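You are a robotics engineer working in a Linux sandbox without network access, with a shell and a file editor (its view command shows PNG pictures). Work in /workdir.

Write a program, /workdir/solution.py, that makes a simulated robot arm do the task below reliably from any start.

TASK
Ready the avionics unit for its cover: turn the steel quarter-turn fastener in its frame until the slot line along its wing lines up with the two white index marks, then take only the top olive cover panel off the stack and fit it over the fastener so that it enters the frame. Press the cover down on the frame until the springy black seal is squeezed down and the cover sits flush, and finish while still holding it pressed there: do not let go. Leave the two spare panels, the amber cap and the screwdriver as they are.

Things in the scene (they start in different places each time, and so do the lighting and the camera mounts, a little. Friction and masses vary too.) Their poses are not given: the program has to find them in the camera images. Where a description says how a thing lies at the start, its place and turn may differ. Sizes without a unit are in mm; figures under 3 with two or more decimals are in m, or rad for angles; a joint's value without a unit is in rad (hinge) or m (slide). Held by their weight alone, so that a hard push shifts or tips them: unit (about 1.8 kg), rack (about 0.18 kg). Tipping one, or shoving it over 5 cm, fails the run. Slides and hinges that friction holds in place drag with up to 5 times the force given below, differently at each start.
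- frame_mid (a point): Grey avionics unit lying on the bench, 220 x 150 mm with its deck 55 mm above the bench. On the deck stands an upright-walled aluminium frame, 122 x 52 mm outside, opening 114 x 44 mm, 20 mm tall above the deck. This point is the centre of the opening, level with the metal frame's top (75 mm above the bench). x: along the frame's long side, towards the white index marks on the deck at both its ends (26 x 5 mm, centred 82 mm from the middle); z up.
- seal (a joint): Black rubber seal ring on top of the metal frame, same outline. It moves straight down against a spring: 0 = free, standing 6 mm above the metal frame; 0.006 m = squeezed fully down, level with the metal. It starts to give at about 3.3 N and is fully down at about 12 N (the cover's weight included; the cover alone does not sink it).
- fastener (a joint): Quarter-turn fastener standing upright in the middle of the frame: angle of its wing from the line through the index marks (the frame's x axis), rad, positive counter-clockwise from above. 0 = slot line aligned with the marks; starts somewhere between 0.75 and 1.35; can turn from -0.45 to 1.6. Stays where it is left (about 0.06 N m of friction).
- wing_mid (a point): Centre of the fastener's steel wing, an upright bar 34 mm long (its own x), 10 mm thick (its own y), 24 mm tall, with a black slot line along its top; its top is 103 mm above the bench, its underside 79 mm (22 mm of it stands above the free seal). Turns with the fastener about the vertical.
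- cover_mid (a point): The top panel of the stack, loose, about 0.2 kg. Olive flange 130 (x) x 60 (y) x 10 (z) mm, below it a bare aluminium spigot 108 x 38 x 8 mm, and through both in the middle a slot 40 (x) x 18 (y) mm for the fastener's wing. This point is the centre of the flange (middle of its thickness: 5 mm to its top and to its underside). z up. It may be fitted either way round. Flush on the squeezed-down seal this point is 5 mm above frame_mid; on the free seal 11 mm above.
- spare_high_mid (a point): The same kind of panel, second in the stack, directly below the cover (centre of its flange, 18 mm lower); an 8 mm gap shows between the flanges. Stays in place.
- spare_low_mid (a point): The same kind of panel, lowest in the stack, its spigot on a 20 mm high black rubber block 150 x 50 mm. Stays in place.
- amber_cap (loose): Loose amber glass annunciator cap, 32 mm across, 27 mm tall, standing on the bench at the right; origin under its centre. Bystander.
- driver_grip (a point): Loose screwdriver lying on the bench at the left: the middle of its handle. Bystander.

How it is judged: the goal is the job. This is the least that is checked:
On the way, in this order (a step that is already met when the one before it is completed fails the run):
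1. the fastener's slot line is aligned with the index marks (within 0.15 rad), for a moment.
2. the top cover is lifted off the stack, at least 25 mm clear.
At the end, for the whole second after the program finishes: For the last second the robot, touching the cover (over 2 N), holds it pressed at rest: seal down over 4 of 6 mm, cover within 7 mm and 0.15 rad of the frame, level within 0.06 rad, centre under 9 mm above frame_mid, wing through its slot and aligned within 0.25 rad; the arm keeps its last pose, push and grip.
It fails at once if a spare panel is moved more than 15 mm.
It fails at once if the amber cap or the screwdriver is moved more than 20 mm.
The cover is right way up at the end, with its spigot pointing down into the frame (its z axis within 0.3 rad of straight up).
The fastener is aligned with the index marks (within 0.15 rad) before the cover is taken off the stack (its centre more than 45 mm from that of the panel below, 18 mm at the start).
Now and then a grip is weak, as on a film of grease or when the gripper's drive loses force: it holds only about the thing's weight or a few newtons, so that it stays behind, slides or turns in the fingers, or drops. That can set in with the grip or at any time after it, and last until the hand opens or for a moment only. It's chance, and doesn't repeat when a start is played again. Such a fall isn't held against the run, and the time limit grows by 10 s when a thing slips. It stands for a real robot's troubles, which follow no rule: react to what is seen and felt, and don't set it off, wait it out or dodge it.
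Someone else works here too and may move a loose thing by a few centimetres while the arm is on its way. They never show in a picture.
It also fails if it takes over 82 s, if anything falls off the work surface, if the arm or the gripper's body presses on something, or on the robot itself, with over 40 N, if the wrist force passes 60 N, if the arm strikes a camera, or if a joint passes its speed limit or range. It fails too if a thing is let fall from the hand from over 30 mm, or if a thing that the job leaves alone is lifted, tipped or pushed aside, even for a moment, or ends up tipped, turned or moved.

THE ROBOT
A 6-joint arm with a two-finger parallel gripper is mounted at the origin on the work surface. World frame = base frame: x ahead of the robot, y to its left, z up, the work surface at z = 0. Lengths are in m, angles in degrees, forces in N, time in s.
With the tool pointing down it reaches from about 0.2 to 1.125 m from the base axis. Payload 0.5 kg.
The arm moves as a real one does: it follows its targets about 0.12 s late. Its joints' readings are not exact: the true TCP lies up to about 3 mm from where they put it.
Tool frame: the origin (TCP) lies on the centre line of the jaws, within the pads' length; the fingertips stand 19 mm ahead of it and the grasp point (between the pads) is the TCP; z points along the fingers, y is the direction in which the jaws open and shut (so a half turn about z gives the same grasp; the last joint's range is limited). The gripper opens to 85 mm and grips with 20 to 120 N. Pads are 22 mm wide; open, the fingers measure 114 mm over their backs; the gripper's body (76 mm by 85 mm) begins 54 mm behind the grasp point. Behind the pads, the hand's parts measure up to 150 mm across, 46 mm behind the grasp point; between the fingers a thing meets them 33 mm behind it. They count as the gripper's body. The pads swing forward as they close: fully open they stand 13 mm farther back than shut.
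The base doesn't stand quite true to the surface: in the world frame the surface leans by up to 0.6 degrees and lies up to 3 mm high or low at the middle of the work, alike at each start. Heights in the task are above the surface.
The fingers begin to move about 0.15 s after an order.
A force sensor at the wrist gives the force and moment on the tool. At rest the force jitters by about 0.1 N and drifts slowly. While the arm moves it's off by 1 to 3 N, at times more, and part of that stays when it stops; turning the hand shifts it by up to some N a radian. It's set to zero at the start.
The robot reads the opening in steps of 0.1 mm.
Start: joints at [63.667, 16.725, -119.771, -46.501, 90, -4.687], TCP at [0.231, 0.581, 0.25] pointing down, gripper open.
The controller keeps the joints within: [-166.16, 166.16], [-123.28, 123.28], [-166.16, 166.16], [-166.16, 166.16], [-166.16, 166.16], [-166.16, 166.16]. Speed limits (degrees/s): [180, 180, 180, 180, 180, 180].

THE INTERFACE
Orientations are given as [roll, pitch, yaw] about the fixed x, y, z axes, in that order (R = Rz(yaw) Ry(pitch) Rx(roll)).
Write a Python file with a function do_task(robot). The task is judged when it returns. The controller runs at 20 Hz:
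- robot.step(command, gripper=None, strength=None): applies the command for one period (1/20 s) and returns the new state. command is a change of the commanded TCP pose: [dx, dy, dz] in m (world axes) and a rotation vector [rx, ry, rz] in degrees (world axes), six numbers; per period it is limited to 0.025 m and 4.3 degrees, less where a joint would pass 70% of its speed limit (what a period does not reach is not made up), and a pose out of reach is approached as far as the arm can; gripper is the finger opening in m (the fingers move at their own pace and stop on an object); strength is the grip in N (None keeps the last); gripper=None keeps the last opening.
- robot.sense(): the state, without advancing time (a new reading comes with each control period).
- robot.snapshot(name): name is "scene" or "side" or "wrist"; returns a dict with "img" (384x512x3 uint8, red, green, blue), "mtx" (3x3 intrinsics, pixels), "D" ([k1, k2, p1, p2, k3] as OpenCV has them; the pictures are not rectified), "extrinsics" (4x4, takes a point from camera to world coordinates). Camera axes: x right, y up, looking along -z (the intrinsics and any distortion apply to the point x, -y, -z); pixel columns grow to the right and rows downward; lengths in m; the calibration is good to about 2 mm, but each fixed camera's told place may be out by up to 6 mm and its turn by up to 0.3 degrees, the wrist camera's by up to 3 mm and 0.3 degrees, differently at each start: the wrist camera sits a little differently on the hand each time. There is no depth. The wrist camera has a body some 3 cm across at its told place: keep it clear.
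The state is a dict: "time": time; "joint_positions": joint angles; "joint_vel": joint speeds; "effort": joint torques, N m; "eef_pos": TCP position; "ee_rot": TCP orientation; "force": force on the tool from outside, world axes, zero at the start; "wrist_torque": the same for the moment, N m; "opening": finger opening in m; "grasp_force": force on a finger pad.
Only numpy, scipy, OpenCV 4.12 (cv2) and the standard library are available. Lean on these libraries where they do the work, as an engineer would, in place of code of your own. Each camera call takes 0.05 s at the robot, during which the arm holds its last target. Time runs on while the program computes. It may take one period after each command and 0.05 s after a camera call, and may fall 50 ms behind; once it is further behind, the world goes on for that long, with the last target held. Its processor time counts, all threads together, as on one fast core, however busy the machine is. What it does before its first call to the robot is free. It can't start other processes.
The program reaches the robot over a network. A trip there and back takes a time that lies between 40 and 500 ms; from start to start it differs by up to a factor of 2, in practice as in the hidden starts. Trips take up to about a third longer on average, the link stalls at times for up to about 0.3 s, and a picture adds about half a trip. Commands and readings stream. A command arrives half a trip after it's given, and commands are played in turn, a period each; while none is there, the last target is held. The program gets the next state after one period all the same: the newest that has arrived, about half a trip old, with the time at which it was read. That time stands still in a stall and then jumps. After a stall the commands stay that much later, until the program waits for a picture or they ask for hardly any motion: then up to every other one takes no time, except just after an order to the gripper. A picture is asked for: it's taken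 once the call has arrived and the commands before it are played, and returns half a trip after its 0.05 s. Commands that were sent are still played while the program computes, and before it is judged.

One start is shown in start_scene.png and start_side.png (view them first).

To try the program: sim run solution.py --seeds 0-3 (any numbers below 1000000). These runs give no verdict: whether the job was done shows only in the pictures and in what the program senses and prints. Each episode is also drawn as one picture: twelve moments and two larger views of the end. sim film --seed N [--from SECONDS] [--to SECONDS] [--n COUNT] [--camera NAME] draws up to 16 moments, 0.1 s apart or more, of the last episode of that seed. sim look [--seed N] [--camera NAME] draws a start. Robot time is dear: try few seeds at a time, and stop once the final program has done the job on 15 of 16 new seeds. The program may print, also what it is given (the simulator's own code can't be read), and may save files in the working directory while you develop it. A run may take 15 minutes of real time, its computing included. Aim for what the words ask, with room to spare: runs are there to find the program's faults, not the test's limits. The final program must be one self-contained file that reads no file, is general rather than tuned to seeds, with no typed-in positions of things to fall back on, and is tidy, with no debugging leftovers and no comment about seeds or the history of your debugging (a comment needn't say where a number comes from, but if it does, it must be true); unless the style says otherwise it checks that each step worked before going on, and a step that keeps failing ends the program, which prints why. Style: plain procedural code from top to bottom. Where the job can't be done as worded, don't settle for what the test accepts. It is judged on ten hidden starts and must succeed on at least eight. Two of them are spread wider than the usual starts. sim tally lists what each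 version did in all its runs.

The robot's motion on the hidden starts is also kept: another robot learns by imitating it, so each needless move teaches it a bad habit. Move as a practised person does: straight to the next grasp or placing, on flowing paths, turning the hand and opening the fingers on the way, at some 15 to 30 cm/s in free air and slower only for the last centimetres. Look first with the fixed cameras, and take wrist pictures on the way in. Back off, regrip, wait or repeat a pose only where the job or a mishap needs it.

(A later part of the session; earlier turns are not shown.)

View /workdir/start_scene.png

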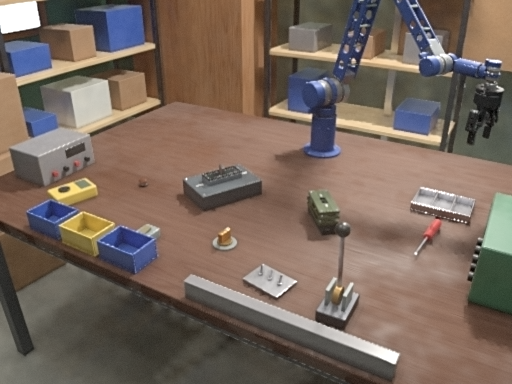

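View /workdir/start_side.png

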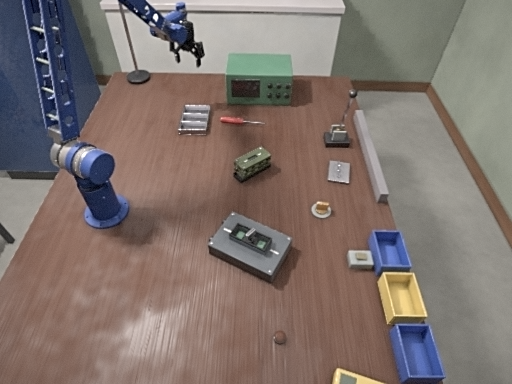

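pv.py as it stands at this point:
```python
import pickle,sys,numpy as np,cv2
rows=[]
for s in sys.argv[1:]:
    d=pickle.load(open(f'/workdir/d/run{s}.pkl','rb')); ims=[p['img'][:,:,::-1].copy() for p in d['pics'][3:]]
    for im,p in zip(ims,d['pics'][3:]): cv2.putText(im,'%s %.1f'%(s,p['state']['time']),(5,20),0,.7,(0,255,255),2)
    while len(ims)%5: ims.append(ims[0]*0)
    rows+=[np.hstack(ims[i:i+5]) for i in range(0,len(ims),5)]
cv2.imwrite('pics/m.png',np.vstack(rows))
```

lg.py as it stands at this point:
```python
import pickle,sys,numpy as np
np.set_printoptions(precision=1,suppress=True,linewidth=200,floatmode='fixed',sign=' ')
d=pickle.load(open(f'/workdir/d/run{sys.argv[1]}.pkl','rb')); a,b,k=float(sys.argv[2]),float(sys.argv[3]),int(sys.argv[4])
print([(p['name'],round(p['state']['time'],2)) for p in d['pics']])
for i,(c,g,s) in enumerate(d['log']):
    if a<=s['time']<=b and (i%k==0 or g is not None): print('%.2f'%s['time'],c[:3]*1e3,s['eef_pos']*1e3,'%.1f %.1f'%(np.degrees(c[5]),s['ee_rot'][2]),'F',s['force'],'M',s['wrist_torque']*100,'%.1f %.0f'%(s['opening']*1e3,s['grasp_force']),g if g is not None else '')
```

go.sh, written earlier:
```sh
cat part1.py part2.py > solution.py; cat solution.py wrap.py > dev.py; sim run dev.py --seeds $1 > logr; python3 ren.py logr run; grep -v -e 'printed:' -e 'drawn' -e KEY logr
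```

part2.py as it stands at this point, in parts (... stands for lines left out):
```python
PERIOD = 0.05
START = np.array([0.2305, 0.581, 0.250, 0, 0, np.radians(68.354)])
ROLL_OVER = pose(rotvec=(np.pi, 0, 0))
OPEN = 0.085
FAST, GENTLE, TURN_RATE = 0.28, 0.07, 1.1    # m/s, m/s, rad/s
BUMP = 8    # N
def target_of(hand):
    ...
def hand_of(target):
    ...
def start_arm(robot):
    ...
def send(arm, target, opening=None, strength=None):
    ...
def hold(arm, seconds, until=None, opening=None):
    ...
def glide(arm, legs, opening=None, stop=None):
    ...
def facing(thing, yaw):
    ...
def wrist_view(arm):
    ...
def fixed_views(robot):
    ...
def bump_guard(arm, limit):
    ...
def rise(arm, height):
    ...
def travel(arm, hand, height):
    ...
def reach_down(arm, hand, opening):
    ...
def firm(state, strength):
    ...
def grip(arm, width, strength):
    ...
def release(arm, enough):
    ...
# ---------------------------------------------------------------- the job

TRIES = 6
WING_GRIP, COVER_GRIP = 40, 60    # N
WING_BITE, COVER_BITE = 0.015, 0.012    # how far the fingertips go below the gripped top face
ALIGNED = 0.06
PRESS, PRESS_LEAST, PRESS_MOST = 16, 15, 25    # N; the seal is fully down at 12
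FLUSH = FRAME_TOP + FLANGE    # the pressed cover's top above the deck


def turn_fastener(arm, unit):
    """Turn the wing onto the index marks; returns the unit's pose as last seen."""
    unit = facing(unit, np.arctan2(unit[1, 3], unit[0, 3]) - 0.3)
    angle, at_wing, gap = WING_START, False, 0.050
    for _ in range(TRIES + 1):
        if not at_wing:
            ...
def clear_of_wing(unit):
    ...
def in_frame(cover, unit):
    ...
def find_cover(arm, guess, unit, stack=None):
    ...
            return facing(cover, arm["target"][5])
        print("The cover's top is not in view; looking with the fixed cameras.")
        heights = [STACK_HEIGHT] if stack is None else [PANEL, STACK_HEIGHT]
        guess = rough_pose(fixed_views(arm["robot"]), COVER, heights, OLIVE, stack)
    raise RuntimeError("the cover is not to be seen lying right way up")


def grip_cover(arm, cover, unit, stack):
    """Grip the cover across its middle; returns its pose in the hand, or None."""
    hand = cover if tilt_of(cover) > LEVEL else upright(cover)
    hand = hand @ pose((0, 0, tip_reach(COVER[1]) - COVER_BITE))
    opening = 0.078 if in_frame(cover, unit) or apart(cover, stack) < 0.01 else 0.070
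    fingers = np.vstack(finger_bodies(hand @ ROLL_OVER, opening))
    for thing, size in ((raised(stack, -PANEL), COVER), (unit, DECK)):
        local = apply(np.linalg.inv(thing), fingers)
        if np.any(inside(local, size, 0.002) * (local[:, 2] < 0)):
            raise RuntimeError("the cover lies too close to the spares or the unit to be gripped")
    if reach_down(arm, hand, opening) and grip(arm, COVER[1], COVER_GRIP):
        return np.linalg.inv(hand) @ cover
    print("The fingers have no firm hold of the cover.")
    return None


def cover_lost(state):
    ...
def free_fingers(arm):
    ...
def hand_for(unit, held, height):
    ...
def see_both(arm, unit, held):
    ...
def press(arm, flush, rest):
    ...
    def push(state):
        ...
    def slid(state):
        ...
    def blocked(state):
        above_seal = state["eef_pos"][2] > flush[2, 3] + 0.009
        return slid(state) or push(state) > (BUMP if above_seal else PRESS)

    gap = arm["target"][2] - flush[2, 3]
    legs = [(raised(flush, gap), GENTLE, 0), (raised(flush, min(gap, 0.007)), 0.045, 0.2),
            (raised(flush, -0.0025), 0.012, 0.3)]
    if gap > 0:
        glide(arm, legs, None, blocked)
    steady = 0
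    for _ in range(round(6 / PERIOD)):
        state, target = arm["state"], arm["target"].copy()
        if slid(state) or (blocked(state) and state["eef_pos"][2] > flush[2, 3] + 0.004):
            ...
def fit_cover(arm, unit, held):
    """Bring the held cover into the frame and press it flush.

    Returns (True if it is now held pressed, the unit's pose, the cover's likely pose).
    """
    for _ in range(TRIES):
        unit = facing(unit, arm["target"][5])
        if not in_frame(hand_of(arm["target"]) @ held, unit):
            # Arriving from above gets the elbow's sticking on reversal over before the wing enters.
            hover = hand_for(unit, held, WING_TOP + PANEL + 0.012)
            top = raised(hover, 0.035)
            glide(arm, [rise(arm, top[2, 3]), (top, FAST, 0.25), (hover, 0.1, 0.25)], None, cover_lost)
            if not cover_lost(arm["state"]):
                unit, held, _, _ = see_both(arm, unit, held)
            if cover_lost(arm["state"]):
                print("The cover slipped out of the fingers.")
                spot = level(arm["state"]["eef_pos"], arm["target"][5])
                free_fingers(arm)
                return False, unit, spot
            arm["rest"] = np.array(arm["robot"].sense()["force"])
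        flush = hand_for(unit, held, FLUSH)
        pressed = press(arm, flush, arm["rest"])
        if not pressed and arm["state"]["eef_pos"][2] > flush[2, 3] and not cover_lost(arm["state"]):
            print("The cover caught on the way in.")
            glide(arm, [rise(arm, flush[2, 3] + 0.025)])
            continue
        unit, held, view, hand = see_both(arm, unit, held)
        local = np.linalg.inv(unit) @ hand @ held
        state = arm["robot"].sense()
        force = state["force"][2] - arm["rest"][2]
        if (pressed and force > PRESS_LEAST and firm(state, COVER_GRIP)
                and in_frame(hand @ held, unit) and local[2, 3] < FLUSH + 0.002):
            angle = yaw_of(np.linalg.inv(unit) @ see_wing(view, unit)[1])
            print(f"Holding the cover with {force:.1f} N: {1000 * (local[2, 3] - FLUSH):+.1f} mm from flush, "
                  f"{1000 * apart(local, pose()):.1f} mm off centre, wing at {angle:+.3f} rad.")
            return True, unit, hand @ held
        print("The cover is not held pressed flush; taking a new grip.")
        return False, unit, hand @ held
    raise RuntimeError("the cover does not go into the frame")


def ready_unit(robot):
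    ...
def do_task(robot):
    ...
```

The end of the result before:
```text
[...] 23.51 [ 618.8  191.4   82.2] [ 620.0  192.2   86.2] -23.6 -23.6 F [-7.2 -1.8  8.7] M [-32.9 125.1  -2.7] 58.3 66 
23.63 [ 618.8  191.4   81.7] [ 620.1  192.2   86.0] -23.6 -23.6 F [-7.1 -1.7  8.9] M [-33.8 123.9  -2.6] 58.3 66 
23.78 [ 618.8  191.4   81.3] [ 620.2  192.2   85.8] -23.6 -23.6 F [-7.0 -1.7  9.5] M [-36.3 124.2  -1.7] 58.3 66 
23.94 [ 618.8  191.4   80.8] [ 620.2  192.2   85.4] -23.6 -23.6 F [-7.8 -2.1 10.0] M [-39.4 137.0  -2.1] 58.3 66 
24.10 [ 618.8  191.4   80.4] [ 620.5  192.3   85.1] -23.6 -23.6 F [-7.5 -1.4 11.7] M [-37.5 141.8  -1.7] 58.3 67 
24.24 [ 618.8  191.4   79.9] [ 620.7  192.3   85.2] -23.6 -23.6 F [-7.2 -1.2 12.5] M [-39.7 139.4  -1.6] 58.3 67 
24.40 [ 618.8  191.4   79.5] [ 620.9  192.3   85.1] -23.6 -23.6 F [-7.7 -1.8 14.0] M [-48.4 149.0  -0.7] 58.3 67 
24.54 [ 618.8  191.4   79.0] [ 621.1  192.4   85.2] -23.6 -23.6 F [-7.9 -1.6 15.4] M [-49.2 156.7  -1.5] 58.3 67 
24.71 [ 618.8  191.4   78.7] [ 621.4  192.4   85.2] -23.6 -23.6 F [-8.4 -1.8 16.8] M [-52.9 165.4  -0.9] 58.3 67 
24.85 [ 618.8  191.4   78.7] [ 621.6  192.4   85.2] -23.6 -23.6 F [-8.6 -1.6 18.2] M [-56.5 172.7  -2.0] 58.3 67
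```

```bash
cd /workdir; python3 pv.py 6 8; python3 lg.py 8 11 16 2 | cut -c1-150
```

View /workdir/pics/m.png

```text
[('side', 0.21), ('scene', 0.45), ('wrist', 0.71), ('wrist', 4.11), ('wrist', 7.64), ('wrist', 10.03), ('wrist', 14.53), ('wrist', 19.17), ('wrist', 2
11.02 [ 572.7 -154.8   71.3] [ 573.2 -156.3   74.1] -12.4 -12.5 F [-0.3  3.4 -0.5] M [ 0.3  0.9 -2.9] 78.0 0 0.06799999999999999
11.02 [ 572.7 -154.8   71.3] [ 573.2 -156.3   74.1] -12.4 -12.5 F [-0.3  3.4 -0.5] M [ 0.3  0.9 -2.9] 78.0 0 0.06499999999999999
11.02 [ 572.7 -154.8   71.3] [ 573.2 -156.3   74.1] -12.4 -12.5 F [-0.3  3.4 -0.5] M [ 0.3  0.9 -2.9] 78.0 0 0.061999999999999986
11.02 [ 572.7 -154.8   71.3] [ 573.2 -156.3   74.1] -12.4 -12.5 F [-0.3  3.4 -0.5] M [ 0.3  0.9 -2.9] 78.0 0 0.05899999999999998
11.25 [ 572.7 -154.8   71.3] [ 573.0 -155.0   71.7] -12.4 -12.4 F [-0.5  3.1 -0.3] M [-0.7  0.1 -2.5] 73.7 0 0.05599999999999998
11.29 [ 572.7 -154.8   71.3] [ 573.0 -154.9   71.7] -12.4 -12.4 F [-0.5  3.1 -0.2] M [-0.5  0.4 -2.8] 71.1 0 0.05299999999999998
11.34 [ 572.7 -154.8   71.3] [ 573.0 -154.9   71.7] -12.4 -12.4 F [-0.5  2.7 -0.3] M [ 0.9  0.3 -2.6] 71.0 0 0.0
11.45 [ 572.7 -154.8   71.3] [ 572.9 -154.8   71.6] -12.4 -12.4 F [-0.6  3.1 -0.4] M [-0.6 -0.2 -2.0] 71.0 0 
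11.54 [ 572.7 -154.8   71.3] [ 572.9 -154.7   71.6] -12.4 -12.3 F [-0.4  2.8 -0.3] M [-0.1 -0.0 -2.5] 65.5 0 
11.64 [ 572.7 -154.8   71.3] [ 573.0 -154.6   71.7] -12.4 -12.3 F [-1.7  3.6  6.5] M [ 5.9 24.6 -1.4] 59.7 13 
11.73 [ 572.7 -154.8   71.7] [ 573.6 -154.8   72.2] -12.4 -12.4 F [-1.4  3.0  6.9] M [ 8.9 25.8 -2.9] 58.3 67 
11.84 [ 572.7 -154.8   77.3] [ 573.6 -154.8   72.2] -12.4 -12.4 F [-1.3  2.9  7.0] M [ 8.2 14.8 -2.3] 58.3 67 
11.93 [ 572.7 -154.8   94.2] [ 573.4 -154.7   72.0] -12.4 -12.4 F [ 0.8  2.4 -1.0] M [-2.9 -8.9 -2.6] 59.2 32 
12.04 [ 572.7 -154.8  119.9] [ 573.1 -154.7   71.9] -12.4 -12.4 F [-0.2  2.5 -0.3] M [ 0.0 -4.6 -1.9] 59.8 8 
12.14 [ 572.7 -154.8  145.7] [ 573.1 -154.6   71.8] -12.4 -12.4 F [-0.3  2.5  0.7] M [-2.2 -8.0 -2.2] 59.8 7 
12.24 [ 572.6 -154.2  162.6] [ 571.0 -153.9   71.6] -12.3 -12.4 F [-0.7  2.2 -1.7] M [-0.3 -2.0 -2.8] 59.8 7 
12.35 [ 572.2 -150.7  168.2] [ 568.8 -153.1   83.9] -12.0 -12.4 F [-0.4  4.1  0.4] M [-1.5 -1.0 -2.6] 59.4 0 
12.44 [ 571.7 -146.7  168.6] [ 567.1 -152.5  104.0] -11.6 -12.3 F [-0.3  2.0  0.3] M [ 0.1  0.4 -2.8] 45.7 0 
12.54 [ 571.7 -146.7  168.6] [ 567.9 -152.7  130.3] -11.6 -12.4 F [ 0.2  3.8 -0.3] M [-0.6 -1.4 -2.9] 30.0 0 
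12.64 [ 571.7 -146.7  168.6] [ 568.9 -152.8  151.3] -11.6 -12.3 F [-1.3  2.4  1.1] M [-0.9 -1.1 -2.1] 14.0 0 
12.74 [ 571.7 -146.7  168.6] [ 569.2 -150.3  161.6] -11.6 -12.1 F [-0.4  2.2  0.1] M [-4.4  0.1 -2.5] 0.4 0 
12.79 [ 571.7 -146.7  168.6] [ 569.4 -148.1  163.8] -11.6 -11.9 F [-0.1  2.9  0.8] M [ 2.4 -1.5 -2.4] 0.0 0 0.085
12.84 [ 571.7 -146.7  168.6] [ 569.7 -146.6  165.0] -11.6 -11.7 F [-0.4  2.7  0.5] M [ 1.4 -0.3 -0.9] 0.0 0 
12.94 [ 571.7 -146.7  168.6] [ 569.8 -145.7  165.7] -11.6 -11.6 F [-0.5  3.1 -0.3] M [ 0.3  0.6 -2.9] 0.0 0 
13.04 [ 571.7 -146.7  168.6] [ 570.6 -146.0  166.6] -11.6 -11.6 F [-0.4  2.4 -0.8] M [-0.5 -0.4 -2.3] 0.0 0 
13.14 [ 571.7 -146.7  168.6] [ 571.2 -146.2  167.5] -11.6 -11.6 F [-0.2  2.9 -0.3] M [-0.7  0.8 -2.6] 10.8 0 
13.24 [ 571.7 -146.7  168.6] [ 571.6 -146.3  168.1] -11.6 -11.6 F [-0.4  2.6 -0.5] M [-1.4  0.3 -2.9] 25.8 0 
13.34 [ 571.7 -146.7  168.6] [ 571.7 -146.4  168.6] -11.6 -11.6 F [-0.5  2.9 -0.4] M [-0.9  0.1 -2.6] 40.8 0 
13.44 [ 571.7 -146.7  168.6] [ 571.8 -146.4  168.8] -11.6 -11.6 F [-0.6  2.7 -0.1] M [-0.6  0.6 -2.4] 55.6 0 
13.54 [ 571.7 -146.7  168.6] [ 571.8 -146.5  168.9] -11.6 -11.6 F [-0.4  2.4 -0.2] M [-0.4  0.7 -3.0] 70.0 0 
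13.59 [ 571.7 -146.7  168.6] [ 571.9 -146.5  168.9] -11.6 -11.6 F [-0.4  2.6 -0.1] M [-1.1  0.9 -2.1] 76.8 0 0.085
13.64 [ 571.7 -146.7  168.6] [ 571.9 -146.5  168.9] -11.6 -11.6 F [-0.5  2.6 -0.1] M [ 0.2  0.9 -2.7] 83.2 0 
13.74 [ 571.7 -146.7  168.6] [ 571.9 -146.5  168.9] -11.6 -11.6 F [-0.5  2.6 -0.3] M [-0.5 -0.6 -2.6] 85.0 0 
13.84 [ 571.7 -146.8  168.5] [ 571.8 -146.5  168.8] -11.6 -11.6 F [-0.4  3.0 -0.1] M [-0.3 -0.7 -2.6] 85.0 0 
13.94 [ 571.0 -147.9  168.2] [ 571.8 -146.5  168.9] -11.6 -11.6 F [-0.4  3.0 -0.3] M [ 0.4  0.3 -3.7] 85.0 0 
14.04 [ 569.3 -150.4  167.4] [ 571.8 -146.6  168.9] -11.6 -11.6 F [-0.5  3.1 -0.3] M [-0.4  0.6 -2.9] 85.0 0 
14.12 [ 568.0 -152.3  166.9] [ 571.7 -146.6  168.8] -11.6 -11.6 F [-0.6  3.0 -0.2] M [-0.8  0.5 -3.4] 85.0 0 
14.24 [ 567.8 -152.7  166.7] [ 571.7 -146.8  168.9] -11.6 -11.4 F [-0.1  3.1 -0.3] M [ 1.3 -0.6 -3.1] 85.0 0 
14.64 [ 567.8 -152.7  166.3] [ 568.9 -152.6  168.3] -11.6 -11.6 F [-0.6  2.6 -0.2] M [ 0.0  0.9 -3.4] 85.0 0 0.078
14.69 [ 568.0 -152.8  164.4] [ 568.6 -152.6  168.1] -11.7 -11.6 F [-0.4  2.6 -0.0] M [ 0.9  0.9 -2.2] 85.0 0 
14.75 [ 569.3 -153.3  152.7] [ 568.4 -152.7  168.0] -11.9 -11.6 F [-0.3  2.7 -0.4] M [-0.0  0.2 -1.9] 85.0 0 
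14.89 [ 570.9 -154.0  131.6] [ 568.3 -153.0  168.0] -12.3 -11.6 F [-0.9  2.4 -1.0] M [ 0.4 -0.5 -3.1] 84.5 0 
14.99 [ 571.6 -154.4  109.6] [ 568.9 -153.2  168.1] -12.4 -11.6 F [-1.1  3.2  1.2] M [ 0.3  1.1 -2.4] 78.0 0 
15.09 [ 571.7 -154.4   94.0] [ 570.8 -153.9  160.3] -12.4 -11.8 F [ 0.2  3.7  1.0] M [ 0.9  1.5 -3.3] 78.0 0 
15.19 [ 571.7 -154.4   85.6] [ 572.2 -154.4  141.2] -12.4 -12.1 F [-0.9  3.0 -1.6] M [-0.2  0.2 -2.7] 78.0 0 
15.28 [ 571.7 -154.4   79.3] [ 572.6 -154.6  120.6] -12.4 -12.2 F [ 0.9  4.1 -1.7] M [ 0.2  0.4 -2.2] 78.0 0 
15.38 [ 571.7 -154.4   73.9] [ 572.2 -154.4  101.8] -12.4 -12.3 F [-0.5  3.5 -1.0] M [ 0.4  1.0 -2.9] 78.0 0 
15.49 [ 571.7 -154.4   71.7] [ 572.0 -154.3   89.7] -12.4 -12.3 F [ 0.1  3.3  0.6] M [ 0.1  0.5 -2.4] 78.0 0 
15.58 [ 571.7 -154.4   71.5] [ 572.2 -154.5   83.2] -12.4 -12.3 F [-0.9  4.1  0.2] M [-0.1  0.5 -2.7] 78.0 0 0.074
15.63 [ 571.7 -154.4   71.5] [ 572.3 -154.4   80.0] -12.4 -12.4 F [-0.2  3.2  0.8] M [ 0.2  0.5 -1.6] 78.0 0 0.071
15.70 [ 571.7 -154.4   71.5] [ 572.1 -154.4   76.2] -12.4 -12.4 F [ 0.2  2.2  0.1] M [ 0.2  1.3 -2.7] 78.0 0 0.06799999999999999
15.73 [ 571.7 -154.4   71.5] [ 572.0 -154.4   74.8] -12.4 -12.4 F [-0.3  2.3 -0.3] M [-0.5  1.2 -2.6] 78.0 0 0.06499999999999999
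15.79 [ 571.7 -154.4   71.5] [ 571.8 -154.3   73.0] -12.4 -12.4 F [-0.4  2.5 -0.3] M [ 1.0  1.3 -3.4] 78.0 0 0.061999999999999986
15.85 [ 571.7 -154.4   71.5] [ 571.8 -154.3   72.3] -12.4 -12.4 F [-0.2  2.2  0.1] M [ 1.3  0.4 -2.7] 78.0 0 0.05899999999999998
15.89 [ 571.7 -154.4   71.5] [ 571.8 -154.3   72.1] -12.4 -12.4 F [-0.2  2.7  0.2] M [ 1.6  1.2 -3.3] 78.0 0 0.05599999999999998
15.94 [ 571.7 -154.4   71.5] [ 571.8 -154.5   72.1] -12.4 -12.4 F [-0.2  2.8  0.2] M [-1.1  0.6 -2.4] 74.5 0 0.05299999999999998
16.00 [ 571.7 -154.4   71.5] [ 571.8 -154.7   72.1] -12.4 -12.4 F [-0.3  2.9 -0.2] M [ 0.4  0.3 -3.2] 71.1 0 0.0
```

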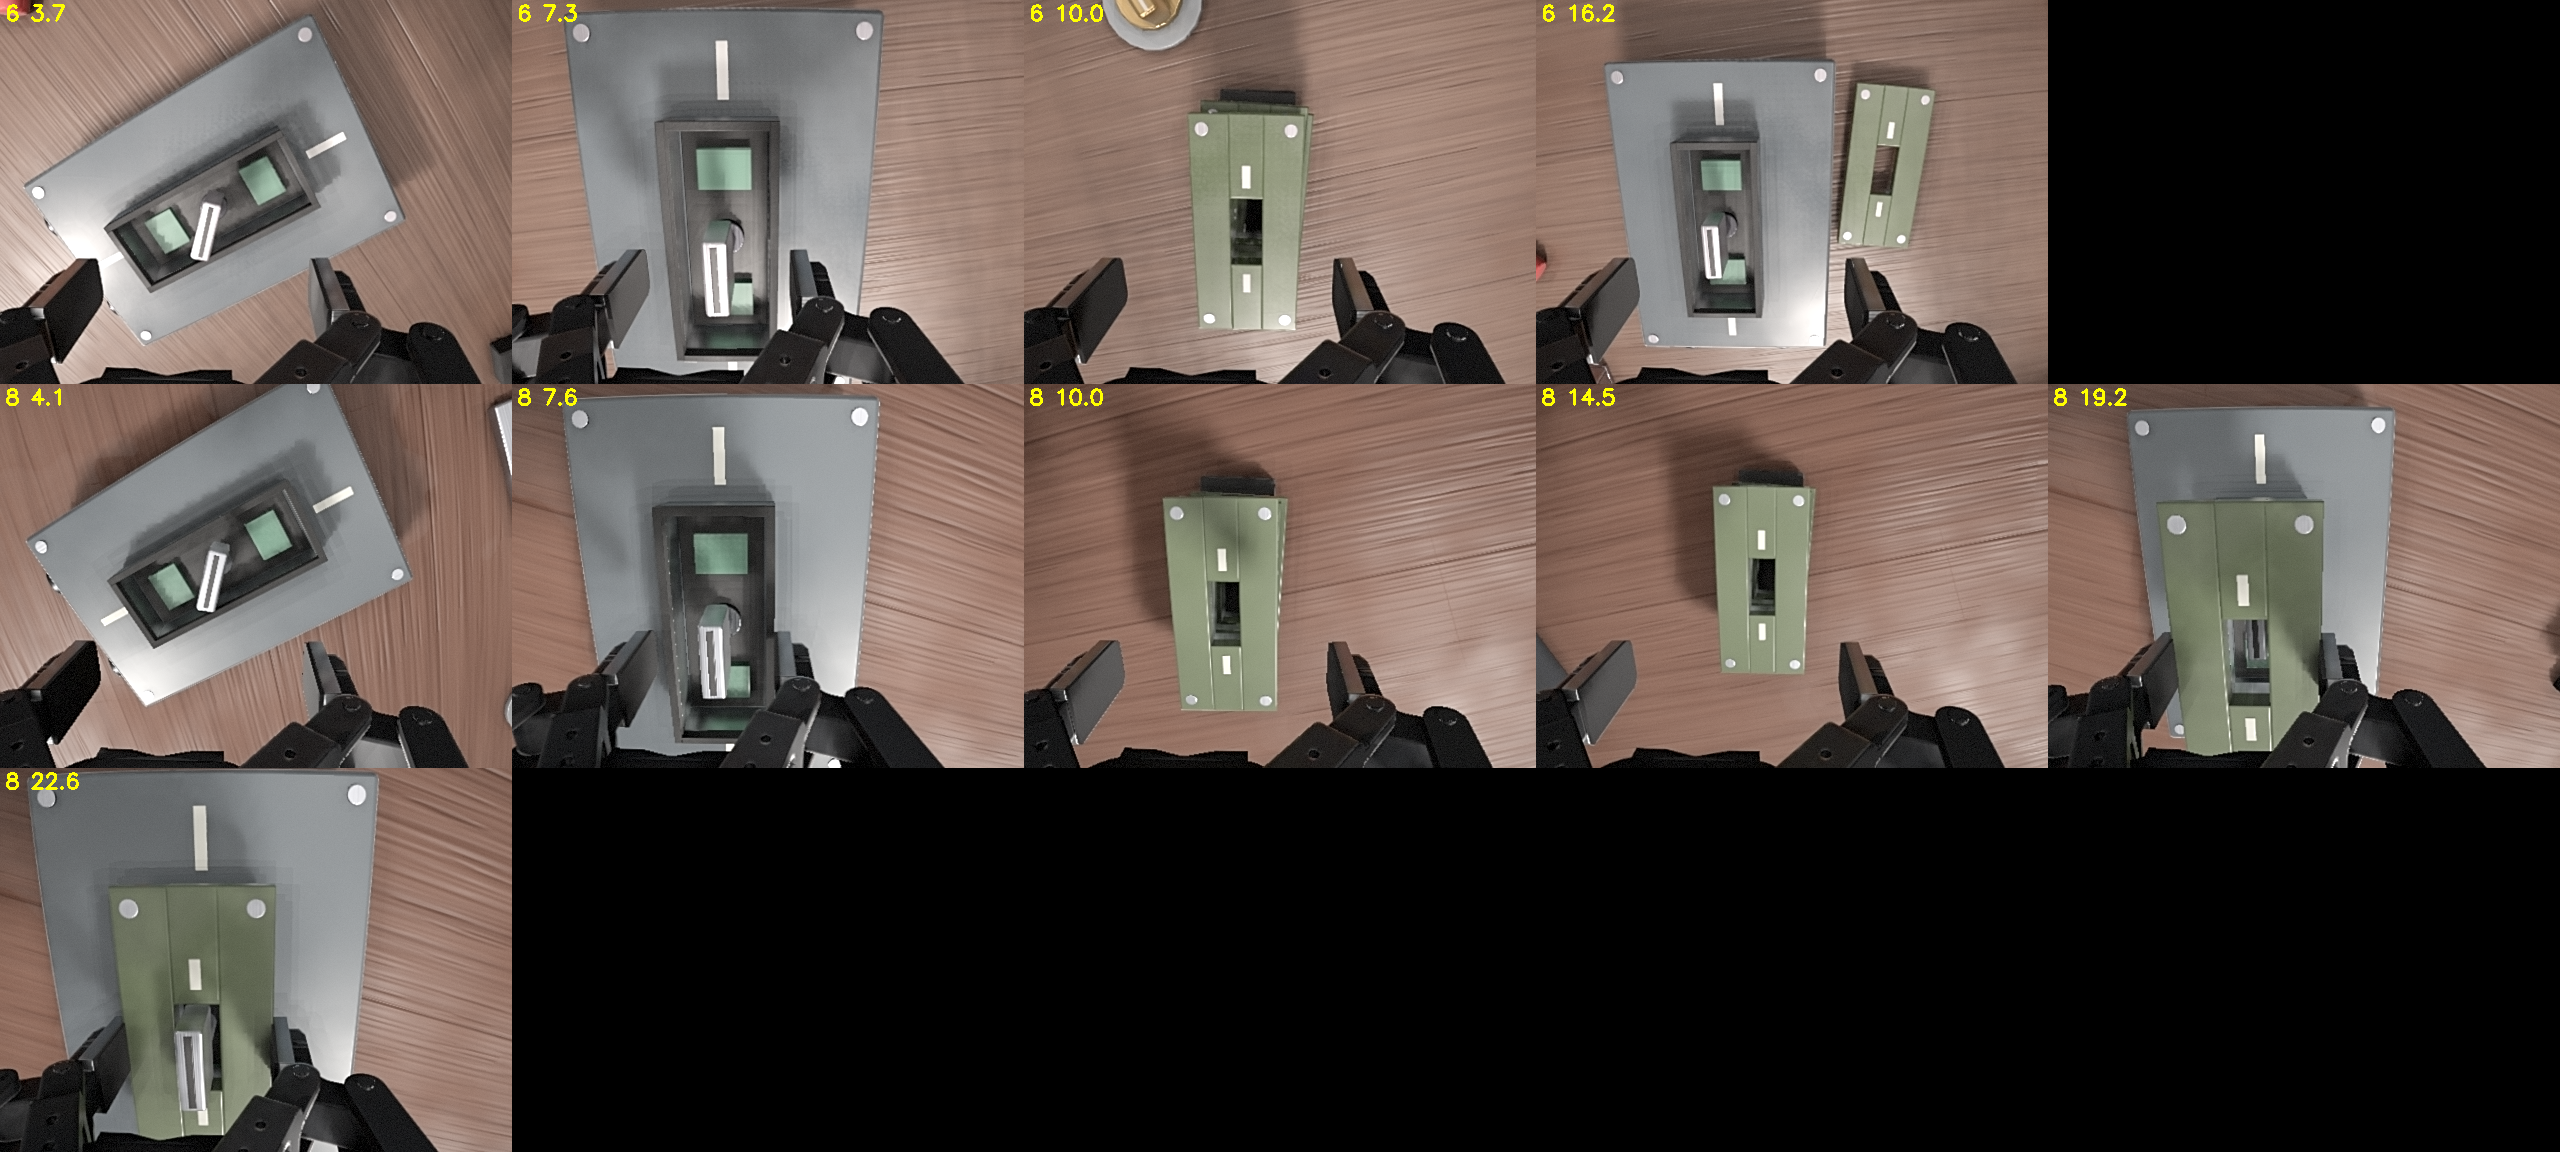

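```bash
cd /workdir; python3 - <<'E'
s=open('part2.py').read()
s=s.replace("""            raise RuntimeError("the cover lies too close to the spares or the unit to be gripped")
""","""            slide_clear(arm, cover, thing, size)
            return None
""")
s=s.replace("def grip_cover(",'''def slide_clear(arm, cover, thing, size):
    """With the shut fingertips in its slot, draw a fallen cover away from the thing beside it."""
    if tilt_of(cover) > 0.1 or cover[2, 3] > 2 * PANEL:
        raise RuntimeError("the cover leans on the spares or the unit, where it cannot be gripped")
    print("No room for the fingers; sliding the cover clear.")
    local = apply(np.linalg.inv(thing), cover[:3, 3])[:2]
    away = thing[:2, :2] @ (local - np.clip(local, -np.array(size) / 2, np.array(size) / 2))
    height = arm["target"][2]
    hand = upright(cover, tip_reach(0) - 0.004)
    drawn = pose((*(0.040 * away / np.linalg.norm(away)), 0)) @ hand
    legs = [(raised(hand, height - hand[2, 3]), FAST, 0), (raised(hand, 0.020), 0.15, 0.1),
            (hand, 0.025, 0.1), (drawn, 0.05, 0)]
    glide(arm, legs, 0.0, bump_guard(arm, 30))
    glide(arm, [rise(arm, height)])


def grip_cover(''')
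s=s.replace("""        if not pressed and arm["state"]["eef_pos"][2] > flush[2, 3] and not cover_lost(arm["state"]):""","""        if arm["state"]["eef_pos"][2] > flush[2, 3] + CAUGHT and not cover_lost(arm["state"]):""")
s=s.replace("flush[2, 3] + 0.004):","flush[2, 3] + CAUGHT):")
s=s.replace("top above the deck\n","top above the deck\nCAUGHT = 0.004    # a cover that stops this far short of flush is not inside the frame\n")
open('part2.py','w').write(s)
E
sed -i "s/^FAULTS=.*/FAULTS={'520259':('drop',33),'533232':('drop',22)}/" wrap.py; sh go.sh 6;  sh go.sh 9; python3 pv.py 6 9
```

View /workdir/pics/m.png

```text
seed 6: ran (32.23 s, 0.97 s of it while the program computed)
  peaks (forces smoothed over 0.04 s; joint_speed as a share of its limit): {'wrist_N': 20.37, 'joint_speed': 0.32}
    The wing stands +0.808 rad from the marks.
    The wing stands +0.006 rad from the marks.
    INJECT drop 13.2167 [0.57463742 0.05294273 0.1696505 ]
    The cover slipped out of the fingers.
    No room for the fingers; sliding the cover clear.
    Holding the cover with 20.3 N: -0.3 mm from flush, 0.7 mm off centre, wing at +0.011 rad.
1 run
seed 9: ran (31.97 s, 1.07 s of it while the program computed)
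  peaks (forces smoothed over 0.04 s; joint_speed as a share of its limit): {'wrist_N': 19.05, 'joint_speed': 0.32}; upsets: ['unit was moved 22 mm at 4.3 s']
    The wing stands +1.219 rad from the marks.
    The wing stands +0.036 rad from the marks.
    INJECT drop 14.2417 [0.48806151 0.20675943 0.1651703 ]
    The cover slipped out of the fingers.
    The cover is not held pressed flush; taking a new grip.
    Holding the cover with 17.5 N: -0.0 mm from flush, 3.4 mm off centre, wing at +0.037 rad.
1 run
```

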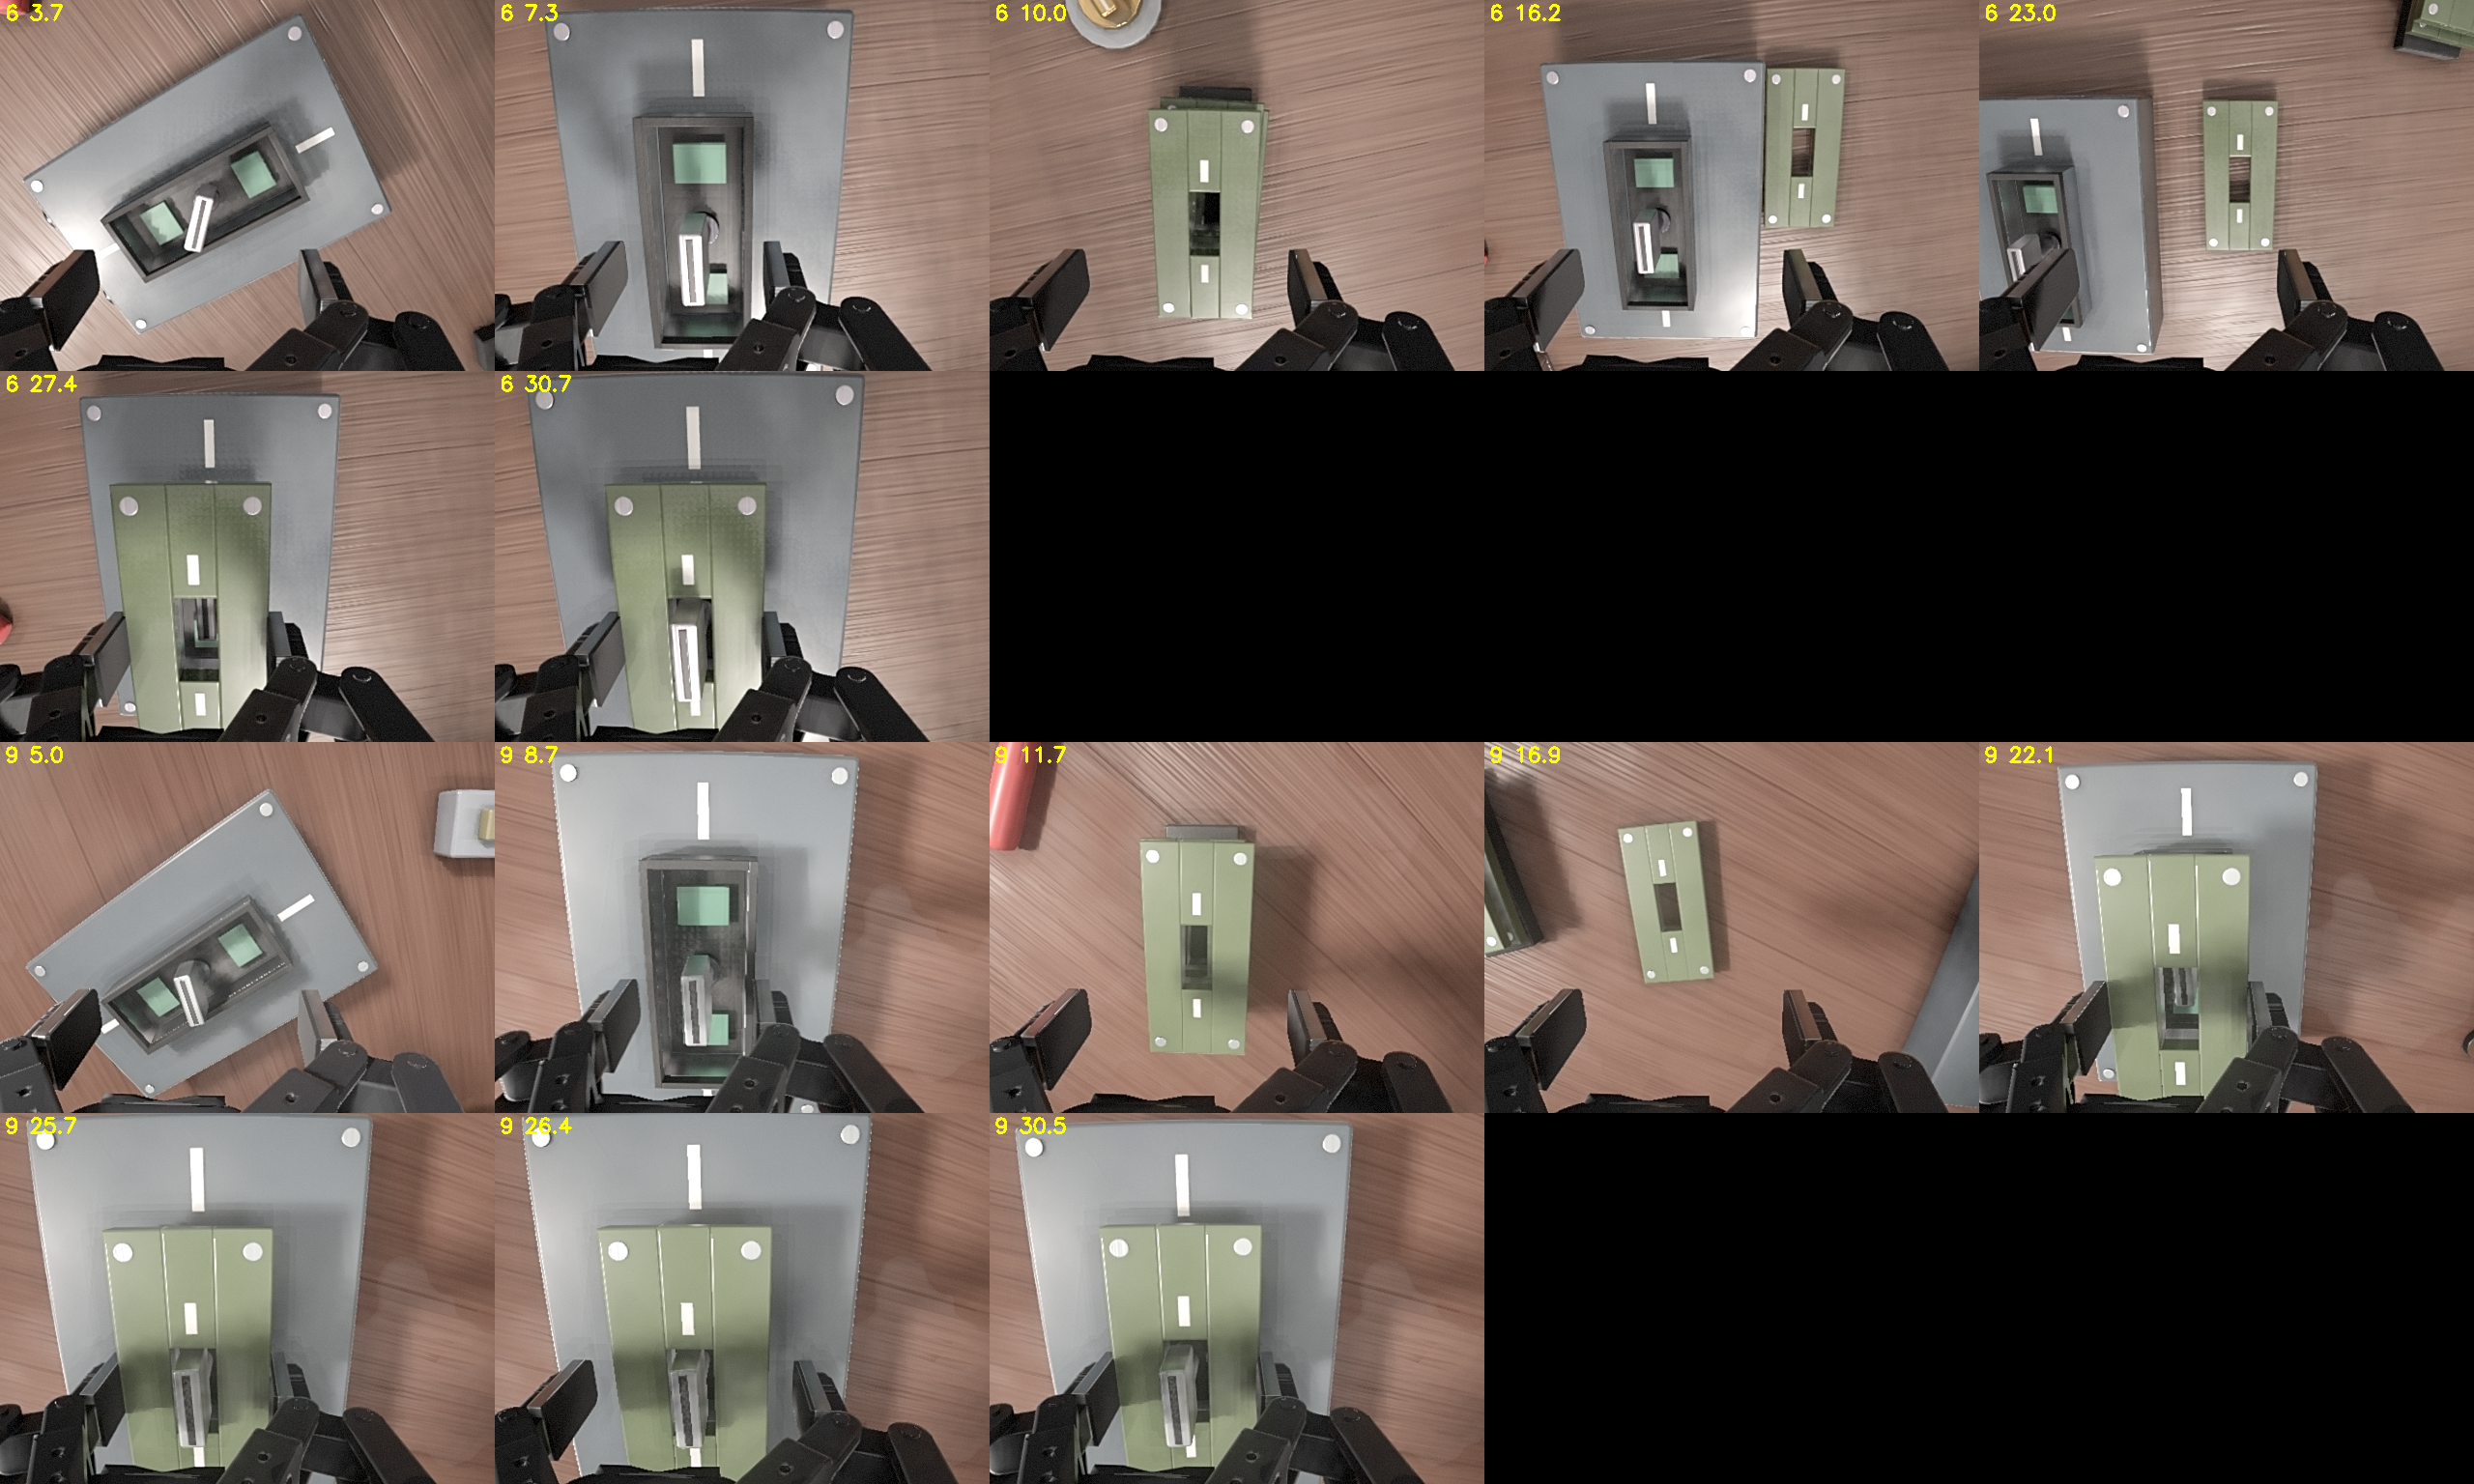

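```bash
cd /workdir; python3 lg.py 9 23 32 2 | cut -c1-150 | grep -v '0\.0[5-7][0-9]*$'
```

```text
[('side', 0.15), ('scene', 0.35), ('wrist', 0.56), ('wrist', 4.95), ('wrist', 8.74), ('wrist', 11.68), ('wrist', 16.86), ('wrist', 22.1), ('wrist', 25
23.08 [ 593.7 -234.3  108.2] [ 593.7 -235.8  119.0] 15.1 15.0 F [-0.9 -1.4 -1.4] M [ 0.7 -1.0  2.4] 59.2 27 
23.18 [ 593.7 -234.3  103.8] [ 593.4 -235.7  114.2] 15.1 15.0 F [-1.7 -1.5 -1.8] M [ 1.1 -0.6  2.5] 59.2 27 
23.28 [ 593.7 -234.3   99.5] [ 593.4 -235.6  109.6] 15.1 15.0 F [-0.8 -0.9 -2.0] M [ 0.3  0.7  2.6] 59.2 27 
23.38 [ 593.7 -234.3   95.3] [ 593.5 -235.0  105.2] 15.1 15.1 F [-0.3 -1.1 -2.5] M [ 0.7 -0.8  1.9] 59.2 27 
23.48 [ 593.7 -234.3   92.7] [ 593.7 -234.7  101.2] 15.1 15.1 F [-0.8 -1.0 -2.0] M [ 0.1 -1.1  2.5] 59.2 27 
23.58 [ 593.7 -234.3   91.4] [ 593.7 -234.4   96.7] 15.1 15.1 F [-0.8 -0.7 -1.5] M [ 0.2 -0.6  3.0] 59.2 27 
23.68 [ 593.7 -234.3   90.2] [ 593.7 -234.3   93.5] 15.1 15.1 F [-0.5 -0.6 -2.1] M [ 0.9 -0.1  2.5] 59.2 26 
23.78 [ 593.7 -234.3   89.0] [ 594.0 -234.4   92.4] 15.1 15.1 F [-2.6  0.2  1.5] M [ 23.6  32.9   1.6] 59.2 26 
23.88 [ 593.7 -234.3   87.8] [ 594.3 -234.5   91.7] 15.1 15.1 F [-2.2  1.4  2.6] M [ 43.6  21.7   2.9] 59.2 26 
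23.98 [ 593.7 -234.3   86.6] [ 594.5 -234.6   90.7] 15.1 15.1 F [-1.4  1.1  2.5] M [ 48.1  14.6   3.1] 59.2 27 
24.08 [ 593.7 -234.3   85.5] [ 594.5 -234.6   89.4] 15.1 15.1 F [-1.2  0.6  2.9] M [ 36.3   6.1   4.0] 59.2 29 
24.18 [ 593.7 -234.3   84.7] [ 594.4 -234.6   88.0] 15.1 15.1 F [-1.0 -0.2  2.0] M [ 17.1   2.1   3.0] 59.3 27 
24.28 [ 593.7 -234.3   84.6] [ 594.3 -234.6   86.7] 15.1 15.1 F [-0.4 -0.5  2.6] M [ 5.1  0.0  2.9] 59.3 27 
24.38 [ 593.7 -234.3   84.3] [ 594.3 -234.6   85.7] 15.1 15.1 F [-0.5 -1.5  2.4] M [-5.1 -2.9  2.8] 59.3 27 
24.48 [ 593.7 -234.3   84.0] [ 594.2 -234.6   85.2] 15.1 15.1 F [-0.2 -1.7  2.5] M [-11.0  -5.2   2.3] 59.3 27 
24.58 [ 593.7 -234.3   83.7] [ 594.2 -234.6   85.0] 15.1 15.1 F [-0.0 -2.0  2.4] M [-17.2  -7.5   2.8] 59.3 27 
24.68 [ 593.7 -234.3   83.4] [ 594.2 -234.6   84.7] 15.1 15.1 F [-0.2 -2.4  2.8] M [-23.3  -9.8   3.2] 59.3 27 
24.77 [ 593.7 -234.3   83.1] [ 594.1 -234.6   84.4] 15.1 15.1 F [ 0.1 -2.6  2.8] M [-30.9 -11.0   2.5] 59.3 27 
24.88 [ 593.7 -234.3   82.8] [ 594.1 -234.6   84.1] 15.1 15.1 F [-0.1 -3.1  2.5] M [-38.9 -12.8   2.5] 59.3 27 
24.98 [ 593.7 -234.3   82.5] [ 594.1 -234.6   83.8] 15.1 15.1 F [-0.1 -3.4  2.6] M [-43.8 -15.0   3.1] 59.3 27 
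25.08 [ 593.7 -234.3   82.2] [ 594.0 -234.6   83.5] 15.1 15.1 F [-0.2 -3.3  2.7] M [-43.5 -14.4   3.1] 59.3 27 
25.18 [ 593.7 -234.3   81.9] [ 593.9 -234.5   83.1] 15.1 15.1 F [-0.0 -3.0  2.8] M [-39.8 -16.9   2.5] 59.4 27 
25.28 [ 593.7 -234.3   81.6] [ 593.8 -234.4   82.7] 15.1 15.1 F [ 0.0 -3.2  2.6] M [-41.9 -17.0   2.6] 59.4 27 
25.38 [ 593.7 -234.3   81.3] [ 593.7 -234.4   82.4] 15.1 15.1 F [-0.2 -3.2  2.8] M [-42.0 -14.6   2.8] 59.4 27 
25.48 [ 593.7 -234.3   81.0] [ 593.7 -234.4   82.0] 15.1 15.1 F [ 0.0 -3.4  2.7] M [-42.4 -14.3   2.8] 59.4 27 
25.88 [ 593.7 -234.3   81.0] [ 593.7 -234.4   81.2] 15.1 15.1 F [-0.2 -3.7  2.7] M [-42.2 -11.2   2.7] 59.4 27 0.085
25.93 [ 593.7 -234.3   81.0] [ 593.7 -234.4   81.3] 15.1 15.1 F [-0.2 -3.7  2.6] M [-42.4  -9.8   2.9] 59.4 27 
26.02 [ 593.7 -234.3   81.0] [ 593.7 -234.4   81.3] 15.1 15.1 F [-0.2 -3.6  2.7] M [-42.0  -9.7   3.1] 59.4 27 
26.12 [ 593.7 -234.3   81.0] [ 593.3 -233.9   80.8] 15.1 15.1 F [-0.5 -0.7 -0.7] M [ 6.2 -0.3  2.7] 64.1 0 
26.59 [ 593.6 -234.4   82.4] [ 592.5 -233.5   80.0] 15.2 15.1 F [-0.8 -0.9 -0.1] M [ 0.1 -0.5  2.5] 85.0 0 
26.69 [ 593.3 -234.6   85.3] [ 592.5 -233.5   80.0] 15.2 15.1 F [-0.9 -0.9 -0.2] M [ 0.3  0.7  2.9] 85.0 0 
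26.78 [ 593.1 -234.7   87.6] [ 593.4 -234.3   80.9] 15.2 15.2 F [-1.5 -1.3 -0.9] M [ 0.6  0.1  1.9] 78.1 0 
26.88 [ 593.0 -234.7   88.1] [ 594.0 -234.9   82.3] 15.3 15.3 F [-0.1 -0.5  0.4] M [ 1.1 -2.1  1.9] 78.0 0 
26.99 [ 593.0 -234.7   88.1] [ 592.8 -234.3   82.9] 15.3 15.3 F [-1.2 -0.6  0.0] M [ 4.0  0.7  3.0] 78.0 0 
27.48 [ 593.0 -234.7   88.1] [ 593.2 -234.6   88.2] 15.3 15.3 F [-0.6 -0.8 -0.2] M [ 3.3  1.3  2.5] 65.5 0 0.0
27.59 [ 593.0 -234.7   88.1] [ 593.2 -234.6   88.5] 15.3 15.3 F [-0.9  0.4  1.8] M [ 40.6  13.5   1.7] 59.6 20 
27.68 [ 593.0 -234.7   88.1] [ 593.2 -234.6   88.7] 15.3 15.3 F [-1.7  0.9  1.7] M [ 43.7  23.5   1.6] 58.2 66 
27.79 [ 593.0 -234.7   88.1] [ 593.2 -234.6   88.8] 15.2 15.3 F [-1.8  0.7  1.6] M [ 43.0  25.2   1.6] 58.2 66 
27.89 [ 593.0 -234.6   88.1] [ 593.2 -234.6   88.8] 15.0 15.3 F [-2.0  0.9  1.4] M [ 43.7  26.7   1.2] 58.2 66 
27.99 [ 593.0 -234.5   88.1] [ 593.0 -233.9   88.8] 14.9 15.3 F [-0.1 -4.4  2.5] M [-53.2 -19.0   3.3] 58.2 66 
28.09 [ 593.0 -234.4   88.0] [ 592.4 -232.2   88.3] 14.9 15.2 F [-1.6 -3.7  3.2] M [-64.3  -6.4   4.2] 58.2 66 
28.19 [ 593.0 -234.4   87.6] [ 592.6 -232.4   88.5] 14.9 15.1 F [-2.0 -2.5  4.0] M [-42.8  15.6   5.9] 58.2 66 
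28.29 [ 593.0 -234.4   86.6] [ 592.7 -232.6   88.4] 14.9 15.0 F [-2.1 -1.3  4.0] M [-14.8  22.4   8.7] 58.2 66 
28.39 [ 593.0 -234.4   85.5] [ 592.7 -232.6   88.4] 14.9 15.0 F [-2.5  0.4  4.7] M [  8.4  29.4   6.4] 58.2 66 
28.49 [ 593.0 -234.4   84.4] [ 592.8 -232.7   88.4] 14.9 15.0 F [-2.6  1.1  4.7] M [ 26.6  27.8   3.8] 58.2 66 
28.59 [ 593.0 -234.4   83.2] [ 592.9 -232.9   88.5] 14.9 14.9 F [-2.2  1.8  4.0] M [ 34.4  24.7   1.7] 58.2 66 
28.69 [ 593.0 -234.4   82.1] [ 593.3 -233.6   88.8] 14.9 14.9 F [-2.6  0.8  3.8] M [ 23.2  31.3   0.6] 58.2 66 
28.78 [ 593.0 -234.4   81.0] [ 593.6 -234.0   87.7] 14.9 14.9 F [-2.9  2.0  5.8] M [ 35.1  37.3   0.8] 58.2 66 
28.89 [ 593.0 -234.4   80.2] [ 593.8 -234.1   86.0] 14.9 14.9 F [-4.3  2.0  7.5] M [ 40.5  53.9   0.4] 58.2 67 
28.99 [ 593.0 -234.4   80.1] [ 593.9 -234.3   85.1] 14.9 14.9 F [-4.6  2.5  8.6] M [40.4 67.0 -0.4] 58.2 67 
29.09 [ 593.0 -234.4   79.8] [ 594.0 -234.4   84.5] 14.9 14.9 F [-5.0  2.9 10.6] M [38.6 79.8 -0.6] 58.2 67 
29.19 [ 593.0 -234.4   79.5] [ 594.2 -234.5   84.5] 14.9 14.9 F [-5.1  2.9 11.1] M [40.3 81.4 -1.6] 58.2 67 
29.29 [ 593.0 -234.4   79.2] [ 594.3 -234.6   84.5] 14.9 14.9 F [-5.5  2.4 11.4] M [32.3 82.7 -2.8] 58.2 67 
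29.39 [ 593.0 -234.4   78.9] [ 594.4 -234.7   84.5] 14.9 14.9 F [-5.6  2.4 12.5] M [25.1 91.0 -2.2] 58.2 67 
29.49 [ 593.0 -234.4   78.6] [ 594.5 -234.8   84.4] 14.9 14.9 F [-5.9  2.4 13.3] M [25.1 92.7 -2.5] 58.2 67 
29.59 [ 593.0 -234.4   78.3] [ 594.7 -234.9   84.4] 14.9 14.9 F [-5.9  2.1 14.2] M [26.3 93.6 -2.3] 58.2 68 
29.69 [ 593.0 -234.4   78.0] [ 594.8 -235.0   84.4] 14.9 14.9 F [-6.3  2.1 15.0] M [20.2 98.6 -3.4] 58.2 68 
29.79 [ 593.0 -234.4   77.7] [ 595.1 -235.1   84.3] 14.9 14.9 F [-6.3  2.3 15.0] M [20.4 98.3 -2.6] 58.2 68 
29.89 [ 593.0 -234.4   77.4] [ 595.4 -235.3   84.3] 14.9 14.9 F [-6.6  2.3 15.6] M [ 18.9 101.1  -2.9] 58.2 68 
29.98 [ 593.0 -234.4   77.1] [ 595.5 -235.4   84.2] 14.9 14.9 F [-6.7  2.6 16.3] M [ 17.4 102.8  -3.7] 58.2 68 
30.08 [ 593.0 -234.4   77.1] [ 595.7 -235.6   84.2] 14.9 14.9 F [-6.6  2.4 16.9] M [ 15.4 105.5  -4.1] 58.2 68 
30.19 [ 593.0 -234.4   77.1] [ 595.9 -235.7   84.2] 14.9 14.9 F [-6.7  2.3 17.6] M [ 14.0 108.0  -4.6] 58.2 68
```

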